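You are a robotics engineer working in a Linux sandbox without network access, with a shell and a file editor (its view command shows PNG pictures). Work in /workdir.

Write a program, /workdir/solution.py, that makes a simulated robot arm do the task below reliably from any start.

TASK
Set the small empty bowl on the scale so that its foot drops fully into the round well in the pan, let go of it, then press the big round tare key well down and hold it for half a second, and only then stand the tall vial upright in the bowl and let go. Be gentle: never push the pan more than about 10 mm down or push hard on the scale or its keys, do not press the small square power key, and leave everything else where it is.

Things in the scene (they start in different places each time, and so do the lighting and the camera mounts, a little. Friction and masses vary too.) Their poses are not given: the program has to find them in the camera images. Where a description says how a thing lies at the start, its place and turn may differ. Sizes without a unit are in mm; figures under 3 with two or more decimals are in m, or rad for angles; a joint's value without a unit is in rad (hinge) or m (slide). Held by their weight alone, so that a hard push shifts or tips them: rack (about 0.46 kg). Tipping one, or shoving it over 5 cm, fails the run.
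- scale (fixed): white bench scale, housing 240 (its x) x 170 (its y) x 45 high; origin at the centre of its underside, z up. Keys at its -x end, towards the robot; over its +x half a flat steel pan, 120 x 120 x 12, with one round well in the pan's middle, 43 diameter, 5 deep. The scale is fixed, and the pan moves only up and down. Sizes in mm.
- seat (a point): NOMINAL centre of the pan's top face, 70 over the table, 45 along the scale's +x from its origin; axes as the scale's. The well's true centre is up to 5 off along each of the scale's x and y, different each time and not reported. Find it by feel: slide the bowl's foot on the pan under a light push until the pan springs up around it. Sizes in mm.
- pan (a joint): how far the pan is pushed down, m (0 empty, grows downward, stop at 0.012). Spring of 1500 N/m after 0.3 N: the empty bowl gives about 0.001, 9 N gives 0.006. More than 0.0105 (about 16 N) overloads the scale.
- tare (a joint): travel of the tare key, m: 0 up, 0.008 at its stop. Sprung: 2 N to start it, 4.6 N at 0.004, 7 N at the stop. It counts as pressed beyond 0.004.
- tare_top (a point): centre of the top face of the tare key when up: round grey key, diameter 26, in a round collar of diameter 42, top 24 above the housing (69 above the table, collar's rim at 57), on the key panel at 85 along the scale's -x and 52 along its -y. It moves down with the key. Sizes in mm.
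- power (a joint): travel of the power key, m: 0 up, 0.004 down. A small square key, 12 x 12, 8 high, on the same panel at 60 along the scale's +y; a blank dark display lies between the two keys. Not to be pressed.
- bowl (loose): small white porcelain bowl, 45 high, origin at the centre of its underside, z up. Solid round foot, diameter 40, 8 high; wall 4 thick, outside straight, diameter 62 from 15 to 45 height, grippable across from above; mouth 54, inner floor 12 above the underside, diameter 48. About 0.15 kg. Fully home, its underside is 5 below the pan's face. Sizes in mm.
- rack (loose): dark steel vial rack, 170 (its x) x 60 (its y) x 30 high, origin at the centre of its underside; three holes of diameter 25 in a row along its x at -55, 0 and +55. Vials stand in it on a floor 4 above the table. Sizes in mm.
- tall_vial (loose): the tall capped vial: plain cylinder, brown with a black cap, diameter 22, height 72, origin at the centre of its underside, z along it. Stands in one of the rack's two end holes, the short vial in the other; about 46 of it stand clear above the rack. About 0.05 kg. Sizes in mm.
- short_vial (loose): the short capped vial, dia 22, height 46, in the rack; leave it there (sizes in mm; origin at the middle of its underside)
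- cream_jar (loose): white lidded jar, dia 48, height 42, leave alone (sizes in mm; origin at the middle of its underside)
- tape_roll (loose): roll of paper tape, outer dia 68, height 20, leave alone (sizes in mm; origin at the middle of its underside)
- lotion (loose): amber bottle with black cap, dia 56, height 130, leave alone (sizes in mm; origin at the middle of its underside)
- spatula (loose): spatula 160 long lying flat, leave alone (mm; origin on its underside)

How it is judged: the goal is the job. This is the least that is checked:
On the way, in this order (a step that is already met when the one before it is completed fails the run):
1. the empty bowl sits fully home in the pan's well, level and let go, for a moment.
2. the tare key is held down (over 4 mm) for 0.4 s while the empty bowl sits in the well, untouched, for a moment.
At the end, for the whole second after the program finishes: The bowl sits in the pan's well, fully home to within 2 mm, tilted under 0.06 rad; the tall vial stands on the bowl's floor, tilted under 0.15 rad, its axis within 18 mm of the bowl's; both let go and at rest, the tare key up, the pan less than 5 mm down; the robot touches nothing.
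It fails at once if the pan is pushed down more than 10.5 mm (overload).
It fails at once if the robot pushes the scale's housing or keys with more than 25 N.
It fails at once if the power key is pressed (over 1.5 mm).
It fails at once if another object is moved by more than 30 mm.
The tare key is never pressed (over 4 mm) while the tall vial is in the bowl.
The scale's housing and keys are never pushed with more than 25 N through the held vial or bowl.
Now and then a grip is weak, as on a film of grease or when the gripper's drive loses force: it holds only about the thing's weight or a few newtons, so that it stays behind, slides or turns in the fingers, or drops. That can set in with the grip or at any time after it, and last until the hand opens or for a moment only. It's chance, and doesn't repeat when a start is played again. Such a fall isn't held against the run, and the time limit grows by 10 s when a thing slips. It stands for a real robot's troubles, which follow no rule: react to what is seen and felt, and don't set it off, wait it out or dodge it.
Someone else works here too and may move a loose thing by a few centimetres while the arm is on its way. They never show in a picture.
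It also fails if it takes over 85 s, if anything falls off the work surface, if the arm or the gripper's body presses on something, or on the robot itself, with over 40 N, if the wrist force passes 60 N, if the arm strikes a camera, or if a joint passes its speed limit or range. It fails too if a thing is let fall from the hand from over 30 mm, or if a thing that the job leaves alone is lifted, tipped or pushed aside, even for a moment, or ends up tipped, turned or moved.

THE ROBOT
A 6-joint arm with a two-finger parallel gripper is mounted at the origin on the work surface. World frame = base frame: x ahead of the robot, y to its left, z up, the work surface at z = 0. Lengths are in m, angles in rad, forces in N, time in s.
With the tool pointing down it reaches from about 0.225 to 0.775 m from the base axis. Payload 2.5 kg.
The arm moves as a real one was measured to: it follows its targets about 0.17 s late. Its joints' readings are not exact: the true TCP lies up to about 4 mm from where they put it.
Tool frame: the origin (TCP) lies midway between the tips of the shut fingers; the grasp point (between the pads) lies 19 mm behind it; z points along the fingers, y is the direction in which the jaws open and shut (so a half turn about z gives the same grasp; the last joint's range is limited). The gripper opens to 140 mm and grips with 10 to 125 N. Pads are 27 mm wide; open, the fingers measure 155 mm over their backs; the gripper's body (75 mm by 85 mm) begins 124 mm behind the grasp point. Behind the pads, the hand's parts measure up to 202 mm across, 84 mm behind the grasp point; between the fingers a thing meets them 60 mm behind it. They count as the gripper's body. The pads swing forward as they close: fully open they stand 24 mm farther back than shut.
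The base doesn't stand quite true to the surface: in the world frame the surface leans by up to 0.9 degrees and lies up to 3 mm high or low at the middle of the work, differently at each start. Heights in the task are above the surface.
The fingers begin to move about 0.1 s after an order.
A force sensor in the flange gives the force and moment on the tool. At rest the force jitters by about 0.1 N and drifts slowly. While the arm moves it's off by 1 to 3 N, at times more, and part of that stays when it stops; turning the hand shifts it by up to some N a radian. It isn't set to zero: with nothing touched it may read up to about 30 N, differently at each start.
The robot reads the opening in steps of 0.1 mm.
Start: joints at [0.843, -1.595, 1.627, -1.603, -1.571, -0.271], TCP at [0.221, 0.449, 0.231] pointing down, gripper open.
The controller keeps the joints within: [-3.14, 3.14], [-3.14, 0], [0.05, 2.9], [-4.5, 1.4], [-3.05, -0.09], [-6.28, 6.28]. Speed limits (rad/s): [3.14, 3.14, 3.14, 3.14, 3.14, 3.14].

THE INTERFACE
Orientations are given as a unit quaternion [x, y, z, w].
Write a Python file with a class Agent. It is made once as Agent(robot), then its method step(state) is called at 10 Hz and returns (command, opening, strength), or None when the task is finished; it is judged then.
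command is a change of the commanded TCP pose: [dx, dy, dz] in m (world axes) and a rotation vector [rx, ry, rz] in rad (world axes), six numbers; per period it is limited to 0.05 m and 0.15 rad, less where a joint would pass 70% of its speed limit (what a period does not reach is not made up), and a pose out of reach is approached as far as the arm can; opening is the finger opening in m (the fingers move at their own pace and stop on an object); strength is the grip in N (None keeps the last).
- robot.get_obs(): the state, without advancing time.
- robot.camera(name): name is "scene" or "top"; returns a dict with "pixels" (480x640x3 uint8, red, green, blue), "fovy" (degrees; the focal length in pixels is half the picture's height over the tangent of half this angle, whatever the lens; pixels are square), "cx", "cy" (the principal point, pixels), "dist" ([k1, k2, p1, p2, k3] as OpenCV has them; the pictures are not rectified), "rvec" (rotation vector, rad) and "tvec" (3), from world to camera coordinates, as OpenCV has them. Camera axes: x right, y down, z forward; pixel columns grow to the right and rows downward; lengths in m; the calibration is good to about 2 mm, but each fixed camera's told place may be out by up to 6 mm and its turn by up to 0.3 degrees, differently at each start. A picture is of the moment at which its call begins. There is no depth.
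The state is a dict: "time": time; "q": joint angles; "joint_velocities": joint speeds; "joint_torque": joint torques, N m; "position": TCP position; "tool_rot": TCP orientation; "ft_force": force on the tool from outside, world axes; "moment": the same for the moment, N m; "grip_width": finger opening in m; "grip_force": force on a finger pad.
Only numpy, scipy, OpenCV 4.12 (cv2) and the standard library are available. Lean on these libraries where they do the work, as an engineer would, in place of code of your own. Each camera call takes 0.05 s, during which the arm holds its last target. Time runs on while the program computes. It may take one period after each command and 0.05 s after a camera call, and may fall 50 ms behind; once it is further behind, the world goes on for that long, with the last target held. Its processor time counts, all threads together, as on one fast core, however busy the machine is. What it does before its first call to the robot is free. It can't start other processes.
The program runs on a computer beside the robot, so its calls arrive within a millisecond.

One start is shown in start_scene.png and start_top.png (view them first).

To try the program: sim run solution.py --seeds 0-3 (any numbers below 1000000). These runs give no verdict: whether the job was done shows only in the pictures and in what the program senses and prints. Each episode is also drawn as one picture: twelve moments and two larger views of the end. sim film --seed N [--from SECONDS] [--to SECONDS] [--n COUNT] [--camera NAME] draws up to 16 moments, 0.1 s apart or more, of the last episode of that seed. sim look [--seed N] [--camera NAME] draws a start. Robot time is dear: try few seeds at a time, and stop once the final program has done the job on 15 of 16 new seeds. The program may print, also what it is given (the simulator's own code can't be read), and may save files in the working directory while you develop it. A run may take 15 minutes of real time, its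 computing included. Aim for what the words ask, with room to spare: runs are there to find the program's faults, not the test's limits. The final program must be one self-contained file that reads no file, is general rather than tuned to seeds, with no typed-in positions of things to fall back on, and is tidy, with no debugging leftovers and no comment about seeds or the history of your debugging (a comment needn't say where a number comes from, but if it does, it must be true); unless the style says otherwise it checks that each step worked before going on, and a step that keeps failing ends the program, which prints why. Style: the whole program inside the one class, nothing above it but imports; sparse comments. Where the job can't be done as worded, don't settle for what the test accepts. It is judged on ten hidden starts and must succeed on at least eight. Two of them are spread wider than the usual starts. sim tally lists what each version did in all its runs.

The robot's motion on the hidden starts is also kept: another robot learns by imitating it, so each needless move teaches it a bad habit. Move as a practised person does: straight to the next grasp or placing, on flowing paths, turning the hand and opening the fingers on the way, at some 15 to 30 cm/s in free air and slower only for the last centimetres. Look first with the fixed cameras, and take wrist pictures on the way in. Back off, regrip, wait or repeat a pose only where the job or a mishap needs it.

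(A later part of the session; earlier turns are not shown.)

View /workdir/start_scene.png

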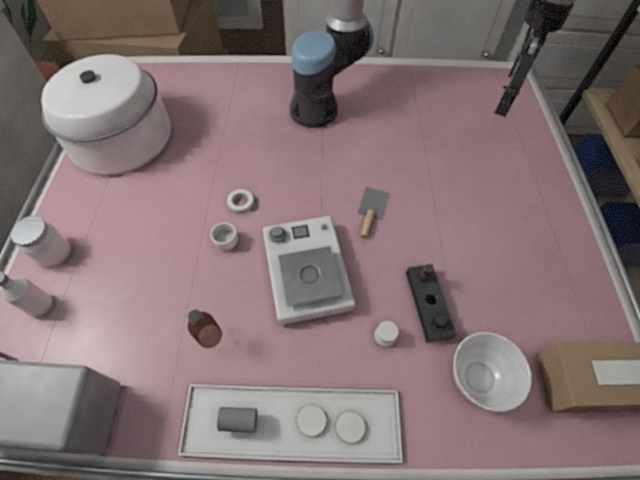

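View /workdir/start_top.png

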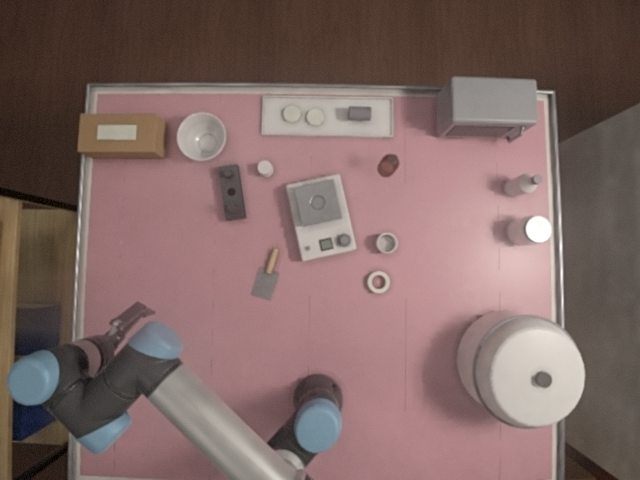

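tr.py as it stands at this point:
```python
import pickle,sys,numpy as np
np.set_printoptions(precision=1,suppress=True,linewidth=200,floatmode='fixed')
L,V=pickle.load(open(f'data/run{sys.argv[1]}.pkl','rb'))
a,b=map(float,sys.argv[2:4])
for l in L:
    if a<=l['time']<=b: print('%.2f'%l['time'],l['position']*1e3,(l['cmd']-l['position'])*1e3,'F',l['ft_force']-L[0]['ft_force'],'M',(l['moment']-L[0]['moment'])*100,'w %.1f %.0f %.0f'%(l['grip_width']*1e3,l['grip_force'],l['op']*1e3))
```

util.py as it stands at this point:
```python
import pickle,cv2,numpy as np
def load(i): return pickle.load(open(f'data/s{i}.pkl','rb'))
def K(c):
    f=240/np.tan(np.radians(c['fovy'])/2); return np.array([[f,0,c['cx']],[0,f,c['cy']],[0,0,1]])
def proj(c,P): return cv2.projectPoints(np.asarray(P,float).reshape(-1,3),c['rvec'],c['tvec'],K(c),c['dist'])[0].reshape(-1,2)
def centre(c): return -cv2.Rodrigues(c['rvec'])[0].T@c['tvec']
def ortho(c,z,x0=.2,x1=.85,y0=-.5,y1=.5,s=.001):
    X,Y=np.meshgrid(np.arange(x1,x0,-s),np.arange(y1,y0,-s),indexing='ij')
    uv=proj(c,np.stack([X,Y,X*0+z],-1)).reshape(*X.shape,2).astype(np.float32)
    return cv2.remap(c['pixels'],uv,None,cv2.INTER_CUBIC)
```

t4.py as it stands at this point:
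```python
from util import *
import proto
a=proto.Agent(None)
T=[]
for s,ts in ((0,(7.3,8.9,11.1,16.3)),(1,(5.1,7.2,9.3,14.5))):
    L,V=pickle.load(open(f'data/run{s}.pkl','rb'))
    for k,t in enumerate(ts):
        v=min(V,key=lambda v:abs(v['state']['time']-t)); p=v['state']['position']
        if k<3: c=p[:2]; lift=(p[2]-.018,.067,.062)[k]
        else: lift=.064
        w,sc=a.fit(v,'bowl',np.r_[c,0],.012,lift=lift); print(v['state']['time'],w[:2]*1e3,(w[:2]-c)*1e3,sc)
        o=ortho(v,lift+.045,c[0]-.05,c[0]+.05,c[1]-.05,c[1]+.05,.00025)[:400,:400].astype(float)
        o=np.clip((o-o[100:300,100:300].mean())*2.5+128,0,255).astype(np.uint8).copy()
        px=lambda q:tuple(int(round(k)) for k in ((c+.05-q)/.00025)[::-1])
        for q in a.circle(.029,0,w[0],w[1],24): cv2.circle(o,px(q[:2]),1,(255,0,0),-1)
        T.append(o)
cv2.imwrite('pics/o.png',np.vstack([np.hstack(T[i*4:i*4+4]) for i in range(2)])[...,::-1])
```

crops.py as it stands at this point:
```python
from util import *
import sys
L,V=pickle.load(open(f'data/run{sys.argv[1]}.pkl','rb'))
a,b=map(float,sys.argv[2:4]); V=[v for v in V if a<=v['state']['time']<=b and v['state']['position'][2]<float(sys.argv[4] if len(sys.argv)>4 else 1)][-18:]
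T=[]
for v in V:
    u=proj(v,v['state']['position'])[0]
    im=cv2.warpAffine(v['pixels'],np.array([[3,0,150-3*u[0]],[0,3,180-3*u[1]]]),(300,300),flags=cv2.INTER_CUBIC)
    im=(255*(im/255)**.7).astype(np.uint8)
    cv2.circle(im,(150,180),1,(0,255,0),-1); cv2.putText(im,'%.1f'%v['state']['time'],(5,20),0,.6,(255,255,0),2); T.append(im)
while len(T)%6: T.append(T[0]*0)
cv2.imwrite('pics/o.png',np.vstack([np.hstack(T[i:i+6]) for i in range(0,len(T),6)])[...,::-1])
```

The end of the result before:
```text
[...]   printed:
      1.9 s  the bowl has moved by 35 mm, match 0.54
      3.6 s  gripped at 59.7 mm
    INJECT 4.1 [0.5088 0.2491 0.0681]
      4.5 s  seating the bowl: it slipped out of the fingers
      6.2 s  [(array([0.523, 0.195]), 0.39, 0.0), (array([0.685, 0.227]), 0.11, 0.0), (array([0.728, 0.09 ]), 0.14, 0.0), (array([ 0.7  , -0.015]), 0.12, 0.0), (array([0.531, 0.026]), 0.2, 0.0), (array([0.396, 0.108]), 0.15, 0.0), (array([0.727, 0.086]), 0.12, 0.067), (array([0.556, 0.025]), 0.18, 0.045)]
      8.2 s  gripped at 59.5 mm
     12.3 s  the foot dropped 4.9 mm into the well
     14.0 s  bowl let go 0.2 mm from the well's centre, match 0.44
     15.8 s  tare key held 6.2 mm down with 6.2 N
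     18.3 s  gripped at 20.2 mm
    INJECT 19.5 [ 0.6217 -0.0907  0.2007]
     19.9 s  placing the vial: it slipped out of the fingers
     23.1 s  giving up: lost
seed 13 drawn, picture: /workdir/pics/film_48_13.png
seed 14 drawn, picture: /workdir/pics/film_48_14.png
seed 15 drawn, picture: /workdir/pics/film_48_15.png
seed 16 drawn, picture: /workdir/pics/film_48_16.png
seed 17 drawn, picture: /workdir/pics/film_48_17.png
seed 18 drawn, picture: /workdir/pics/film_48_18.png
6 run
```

```bash
cd /workdir; python3 tr.py 13 6.0 9 | cut -c1-130; cat > t10.py <<'E'
from util import *
T=[]
def crop(v,c,z=0.03):
    o=ortho(v,z,c[0]-.2,c[0]+.2,c[1]-.2,c[1]+.2,.00125)[:320,:320].copy(); cv2.putText(o,'%d %.1f'%(s,v['state']['time']),(5,20),0,.6,(255,255,0),2); return (255*(o/255)**.8).astype(np.uint8)
for s in range(13,19):
    L,V=pickle.load(open(f'data/run{s}.pkl','rb'))
    tops=[i for i,v in enumerate(V) if v['name']=='top'][1:]
    last=V[-1]['state']['position']+[.08,0,0]
    row=[crop(V[i-1],V[i]['state']['position']+[.08,0,0]) for i in (tops[:2]+[len(V)]*2)[:2] if i<len(V)]
    row+=[np.zeros((320,320,3),np.uint8)]*(2-len(row))
    row+=[crop(V[i],last) for i in ((-10,-2,-1) if s!=16 else (-1,-1,-1))]
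    T.append(np.hstack(row))
cv2.imwrite('pics/o.png',np.vstack(T)[...,::-1])
E
python3 t10.py; sim film --seed 15 --from 5.6 --to 14 --n 16
```

View /workdir/pics/o.png

```text
6.07 [447.1 165.2 200.0] [ 2.6  6.2 -1.4] F [3.3 2.0 1.1] M [ 13.8   8.2 -19.9] w 0.0 0 90
6.27 [447.3 165.7 199.9] [  9.7  22.9 -15.0] F [3.1 2.3 0.9] M [  6.1   9.6 -20.5] w 0.0 0 90
6.42 [449.9 171.2 198.0] [ 15.3  36.6 -38.3] F [2.3 1.0 2.7] M [ -2.6  13.9 -20.2] w 34.9 0 90
6.57 [456.2 185.4 186.7] [ 17.3  42.0 -62.7] F [3.3 1.5 2.0] M [  1.4  14.1 -22.8] w 72.4 0 90
6.72 [464.1 203.5 164.2] [ 14.6  36.3 -73.0] F [ 1.3 -0.2  1.6] M [  2.8  10.4 -18.1] w 90.0 0 90
6.87 [472.1 222.2 132.0] [  8.1  21.0 -69.7] F [1.9 1.3 1.2] M [ 14.3   7.8 -18.8] w 90.0 0 90
7.02 [477.7 235.8  99.1] [  2.6   7.4 -59.9] F [4.3 1.5 1.1] M [ 21.5   4.7 -18.6] w 90.0 0 90
7.17 [479.9 241.7  69.5] [  0.3   1.6 -46.8] F [2.7 2.9 1.0] M [ 19.6   3.4 -17.6] w 90.0 0 90
7.32 [480.3 243.0  45.2] [ -0.0   0.2 -30.2] F [2.4 1.8 0.3] M [ 14.7   6.4 -19.8] w 90.0 0 90
7.42 [480.4 243.2  31.6] [ -0.1   0.0 -16.6] F [2.5 1.8 0.2] M [ 15.8   4.6 -19.7] w 90.0 0 90
7.52 [480.1 243.2  21.4] [ 0.1  0.1 -6.4] F [3.0 2.0 0.1] M [ 14.4   7.1 -19.1] w 90.0 0 90
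7.62 [480.1 243.2  17.0] [ 0.1  0.0 -2.0] F [2.8 1.4 0.4] M [ 16.2   6.4 -17.3] w 90.0 0 0
7.72 [480.1 243.2  15.6] [ 0.1  0.0 -0.6] F [3.2 2.2 0.7] M [ 14.6   6.1 -19.7] w 90.0 0 0
7.82 [480.2 243.2  15.2] [ 0.0  0.0 -0.2] F [3.4 2.5 0.5] M [ 15.8   6.1 -19.7] w 67.7 0 0
7.92 [480.5 243.4  15.4] [-0.3 -0.1  6.6] F [2.1 1.9 6.2] M [ 18.4  37.2 -17.3] w 61.5 31 0
8.02 [480.2 243.3  15.7] [ 0.0 -0.1 20.3] F [ 3.0  2.1 -2.1] M [ 15.2   7.0 -19.9] w 61.5 30 0
8.12 [479.9 243.2  19.8] [ 2.5 -3.2 36.7] F [ 2.2  1.8 -2.7] M [ 15.8   5.9 -17.4] w 59.2 31 0
8.22 [480.1 242.8  30.1] [ 10.4 -15.2  49.7] F [ 2.8  2.6 -3.4] M [ 18.4   5.8 -21.6] w 59.4 25 0
8.32 [482.1 240.4  46.6] [ 20.3 -30.6  51.1] F [ 2.7  3.6 -1.9] M [ 29.5  14.1 -19.1] w 59.5 21 0
8.42 [488.0 232.3  66.9] [ 28.0 -43.1  44.0] F [ 2.8  4.0 -1.0] M [ 28.5  13.7 -18.7] w 59.5 16 0
8.52 [497.8 218.3  86.2] [ 18.3 -29.1  31.7] F [2.0 3.6 0.1] M [ 20.1   8.5 -19.6] w 36.7 0 0
8.62 [508.7 201.9 101.6] [  7.4 -12.6  30.3] F [3.6 0.9 1.1] M [ -6.7  -9.9 -17.9] w 1.1 0 0
8.72 [513.8 193.3 112.7] [ 2.3 -4.1 40.2] F [3.1 1.0 0.5] M [  2.8   1.1 -21.5] w 0.0 0 0
8.82 [515.4 190.5 125.2] [-2.4 -2.3 52.2] F [ 1.9  1.5 -1.2] M [ 10.1   1.8 -21.3] w 0.0 0 0
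8.92 [515.8 189.5 142.7] [-13.3  -5.2  53.8] F [ 2.2  2.4 -1.8] M [ 13.0  -2.0 -20.1] w 0.0 0 0
picture: /workdir/pics/part_0_15.png
```

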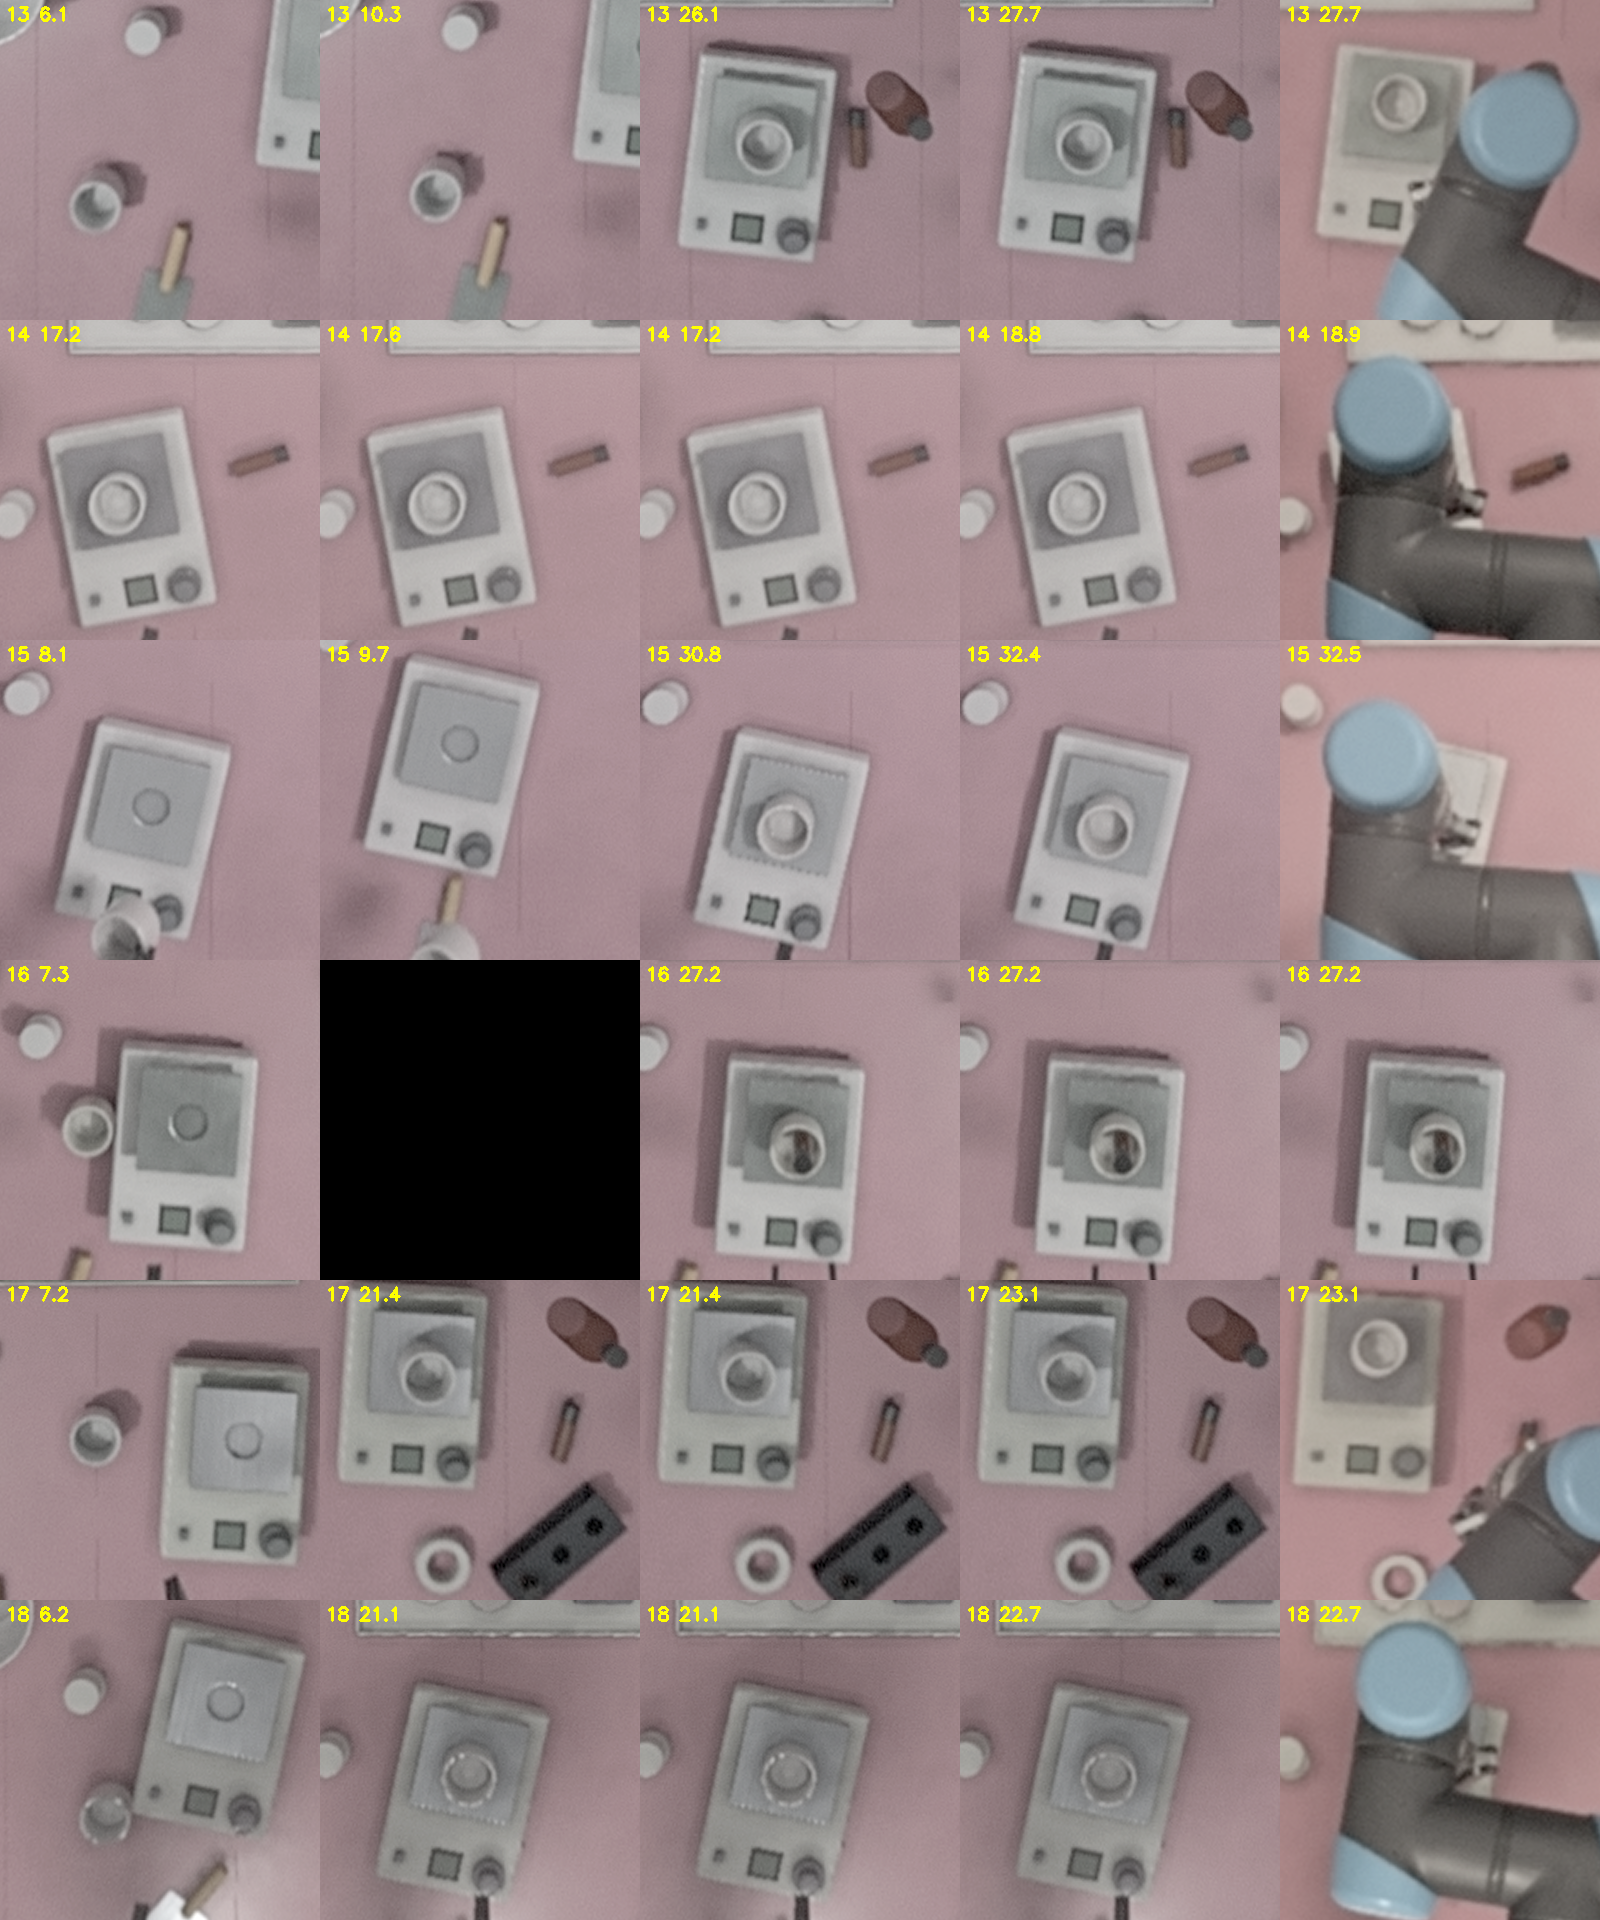

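View /workdir/pics/part_0_15.png

```bash
cd /workdir; python3 tr.py 15 5.6 7.0 | cut -c1-130;  python3 tr.py 14 5.2 8.0 | cut -c1-130; python3 -c "
from util import *
R=[]
for s in (15,18):
    L,V=pickle.load(open(f'data/run{s}.pkl','rb')); R.append(np.hstack([V[i]['pixels'] for i in (-10,-2,-1)]))
cv2.imwrite('pics/o.png',np.vstack(R)[...,::-1])"
```

View /workdir/pics/o.png

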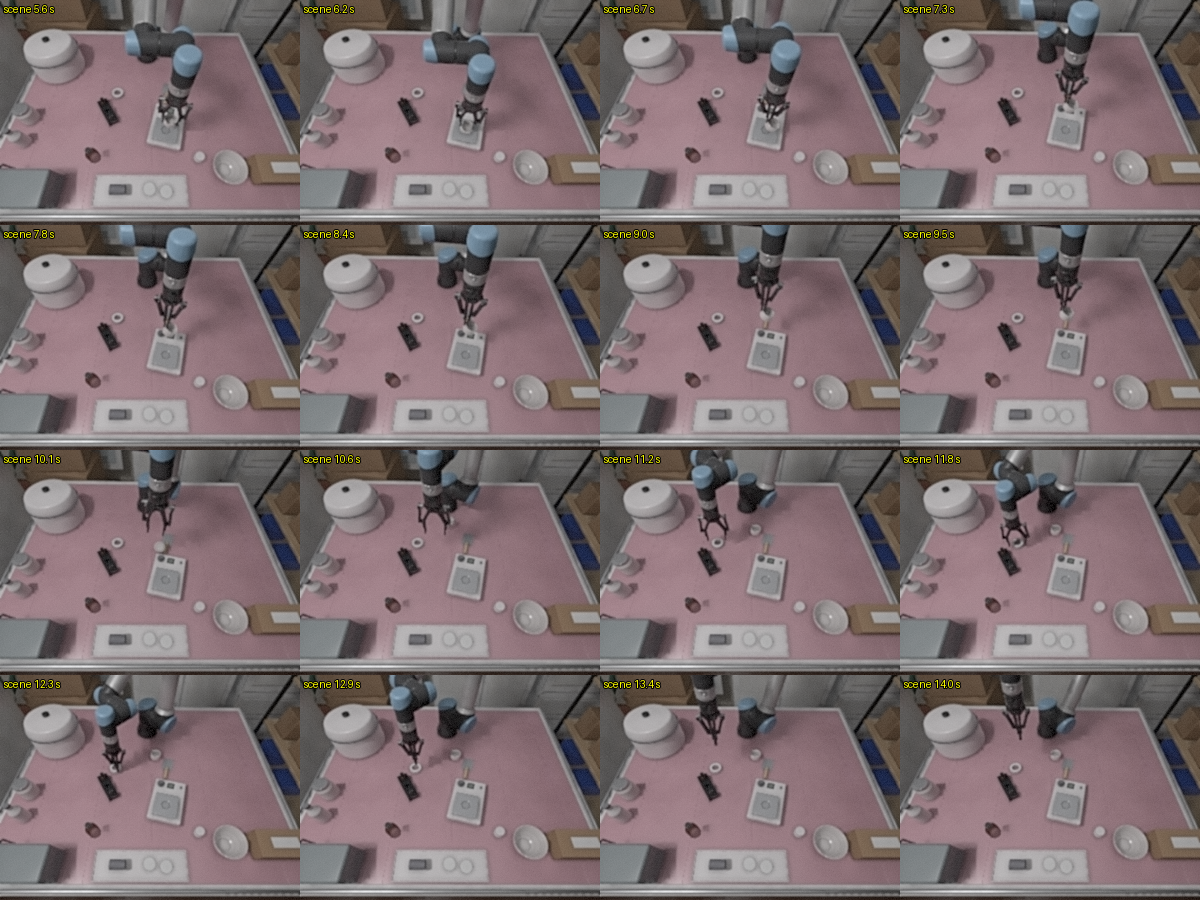

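```text
5.60 [604.1 115.9 134.2] [  6.5 -14.5 -20.0] F [ 1.3 -2.9 -2.1] M [-11.3 -14.2 -12.0] w 61.6 30 0
5.70 [608.0 107.2 126.9] [  2.6  -5.7 -17.9] F [ 0.7 -2.5 -0.1] M [-11.7 -19.7 -10.1] w 61.6 30 0
5.80 [609.7 103.3 119.0] [  0.9  -1.8 -12.2] F [ 0.2 -2.1 -1.3] M [ -5.1 -12.6 -10.9] w 61.6 30 0
5.90 [610.2 102.0 112.6] [ 0.4 -0.5 -8.0] F [ 1.2 -2.2 -1.3] M [  2.1 -10.1  -9.9] w 61.6 30 0
6.00 [610.6 101.6 108.8] [-6.0  5.7 -6.4] F [ 0.1 -1.2  0.6] M [  0.2 -10.1  -8.7] w 65.0 0 0
6.15 [610.2 102.0 105.4] [-5.6  5.3 -1.7] F [ 2.0 -1.9  2.5] M [  1.2 -42.1 -11.5] w 65.0 0 0
6.25 [607.6 104.1 104.2] [-3.1  3.2  6.4] F [ -4.1 -17.5  11.8] M [-517.4  157.3  -17.3] w 42.9 7 0
6.35 [606.1 103.2 105.5] [-1.6  4.0 19.1] F [ -8.6 -33.8  35.4] M [-1105.8   311.7   -32.7] w 18.3 21 0
6.45 [606.7 103.6 111.4] [-2.1  3.7 34.2] F [  0.9 -15.1  15.2] M [-494.2  -42.2  -29.5] w 5.8 34 0
6.55 [605.6 105.4 120.2] [-3.7  1.4 50.7] F [ 2.8 -9.2  1.8] M [-274.1  -90.8  -21.1] w 5.8 34 0
6.65 [604.5 106.9 135.8] [-12.1  -1.8  55.7] F [ 0.4 -0.2 -1.8] M [ 56.2 -18.0  -8.8] w 5.0 27 0
6.75 [602.6 106.8 157.3] [-24.6  -4.2  48.0] F [ 1.2 -1.3 -0.9] M [  1.3 -18.4  -9.4] w 5.0 29 0
6.85 [596.3 105.6 178.5] [-34.0  -5.9  33.8] F [ 0.9 -0.8 -0.5] M [ -0.5 -21.3 -10.0] w 5.0 29 0
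6.95 [585.0 103.6 195.3] [-37.2  -6.4  18.8] F [ 0.9 -1.0 -0.1] M [  1.0 -11.7 -12.1] w 5.0 29 0
5.24 [641.2 130.1 135.9] [ 21.8 -10.2 -17.7] F [ 0.2 -0.0 -0.9] M [-7.2 -7.1  1.3] w 61.4 30 0
5.34 [652.7 124.7 130.1] [ 10.3  -4.8 -19.1] F [ 0.4 -0.2 -2.3] M [-10.2 -15.7  -1.9] w 61.4 30 0
5.44 [659.2 121.6 122.6] [  3.8  -1.7 -13.6] F [-0.7 -0.8 -1.2] M [-9.1 -9.2  0.4] w 61.4 30 0
5.54 [661.6 120.5 115.4] [ 1.3 -0.5 -8.6] F [ 0.1 -0.1 -2.3] M [-4.3 -4.9 -0.7] w 61.4 30 0
5.64 [662.5 120.1 111.1] [ 0.5 -0.1 -6.5] F [-0.0  1.0 -1.0] M [-5.7  0.7 -1.2] w 65.0 0 0
5.74 [662.9 120.0 108.3] [ 0.1 -0.1 -5.9] F [ 0.3  0.7 -0.0] M [-2.8  2.4 -1.9] w 65.0 0 0
5.89 [663.5 120.2 105.9] [-0.4 -0.1 -0.2] F [2.2 2.2 5.1] M [ 55.8 -77.0  -1.9] w 58.5 29 0
5.99 [663.6 120.2 104.7] [-0.3 -0.0  0.4] F [2.3 1.8 5.9] M [ 50.3 -83.0  -2.9] w 58.5 29 0
6.09 [663.7 120.3 105.3] [-1.2 -0.1 -0.3] F [1.9 1.5 5.8] M [ 40.9 -65.8  -1.4] w 58.5 29 0
6.24 [663.8 120.3 105.7] [-0.3 -0.4 -0.7] F [2.0 1.7 4.9] M [ 36.6 -67.3  -1.1] w 58.5 29 0
6.34 [663.5 120.3 105.8] [ 0.9 -0.7 -0.7] F [2.0 1.4 5.1] M [ 46.2 -75.6  -1.5] w 58.5 29 0
6.44 [663.8 120.2 105.8] [ 1.6 -0.8 -0.7] F [1.8 2.0 4.9] M [ 43.8 -59.2  -1.2] w 58.5 29 0
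6.54 [664.5 120.0 105.7] [ 1.7 -1.0 -0.7] F [0.9 2.1 4.4] M [ 45.0 -40.3  -1.5] w 58.5 28 0
6.64 [665.1 119.7 105.6] [ 0.4 -1.5 -0.5] F [-0.8  2.6  4.8] M [57.8 19.1 -2.8] w 58.5 29 0
6.74 [665.8 119.5 105.6] [-1.2 -1.6 -0.5] F [-1.1  3.6  4.8] M [84.5 33.5 -3.1] w 58.5 29 0
6.84 [665.8 119.2 105.6] [-2.2 -1.4 -0.5] F [-0.8  4.9  4.4] M [145.9  -3.5  -2.2] w 58.5 29 0
6.94 [665.4 119.1 105.7] [ 0.1  0.6 -0.6] F [0.9 6.4 4.5] M [211.6 -62.2  -5.8] w 58.5 29 0
7.04 [664.9 119.2 105.8] [ 0.7  1.0 -0.7] F [2.1 6.8 4.1] M [210.0 -87.3  -5.4] w 58.5 29 0
7.14 [665.3 119.6 105.7] [ 0.5  1.3 -0.6] F [-0.4  3.0  4.4] M [84.6 -8.5 -3.0] w 58.5 29 0
7.24 [665.6 120.0 105.6] [ 0.3  1.4 -0.5] F [-1.4  1.1  4.4] M [19.4 25.6 -2.2] w 58.5 29 0
7.34 [665.8 120.4 105.5] [ 0.2  1.6 -0.5] F [-1.5 -0.2  4.4] M [-27.0  25.7   0.1] w 58.5 29 0
7.44 [666.0 120.8 105.5] [ 0.1  1.8 -0.5] F [-1.1 -1.8  3.8] M [-78.8  24.5   1.7] w 58.5 29 0
7.54 [666.2 121.2 105.5] [-0.5 -1.4 -0.7] F [-1.2 -3.1  3.9] M [-135.5   22.0    2.3] w 58.5 28 0
7.64 [666.3 121.2 105.5] [-0.7 -1.9 -0.4] F [-1.1 -3.0  4.3] M [-137.1   15.6    2.9] w 58.5 28 0
7.74 [666.2 120.7 105.5] [-0.6 -1.3 -0.4] F [0.1 0.8 3.5] M [ 13.2 -26.2  -1.3] w 58.5 29 80
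7.84 [666.1 120.0 105.6] [-0.5 -0.7 -0.5] F [-0.1  2.0  3.4] M [ 38.7 -32.7  -1.2] w 58.5 29 80
7.94 [665.7 119.5 105.2] [-0.1 -0.2  6.9] F [-0.3  0.8  0.3] M [-5.9  3.7 -0.3] w 79.0 0 80
```

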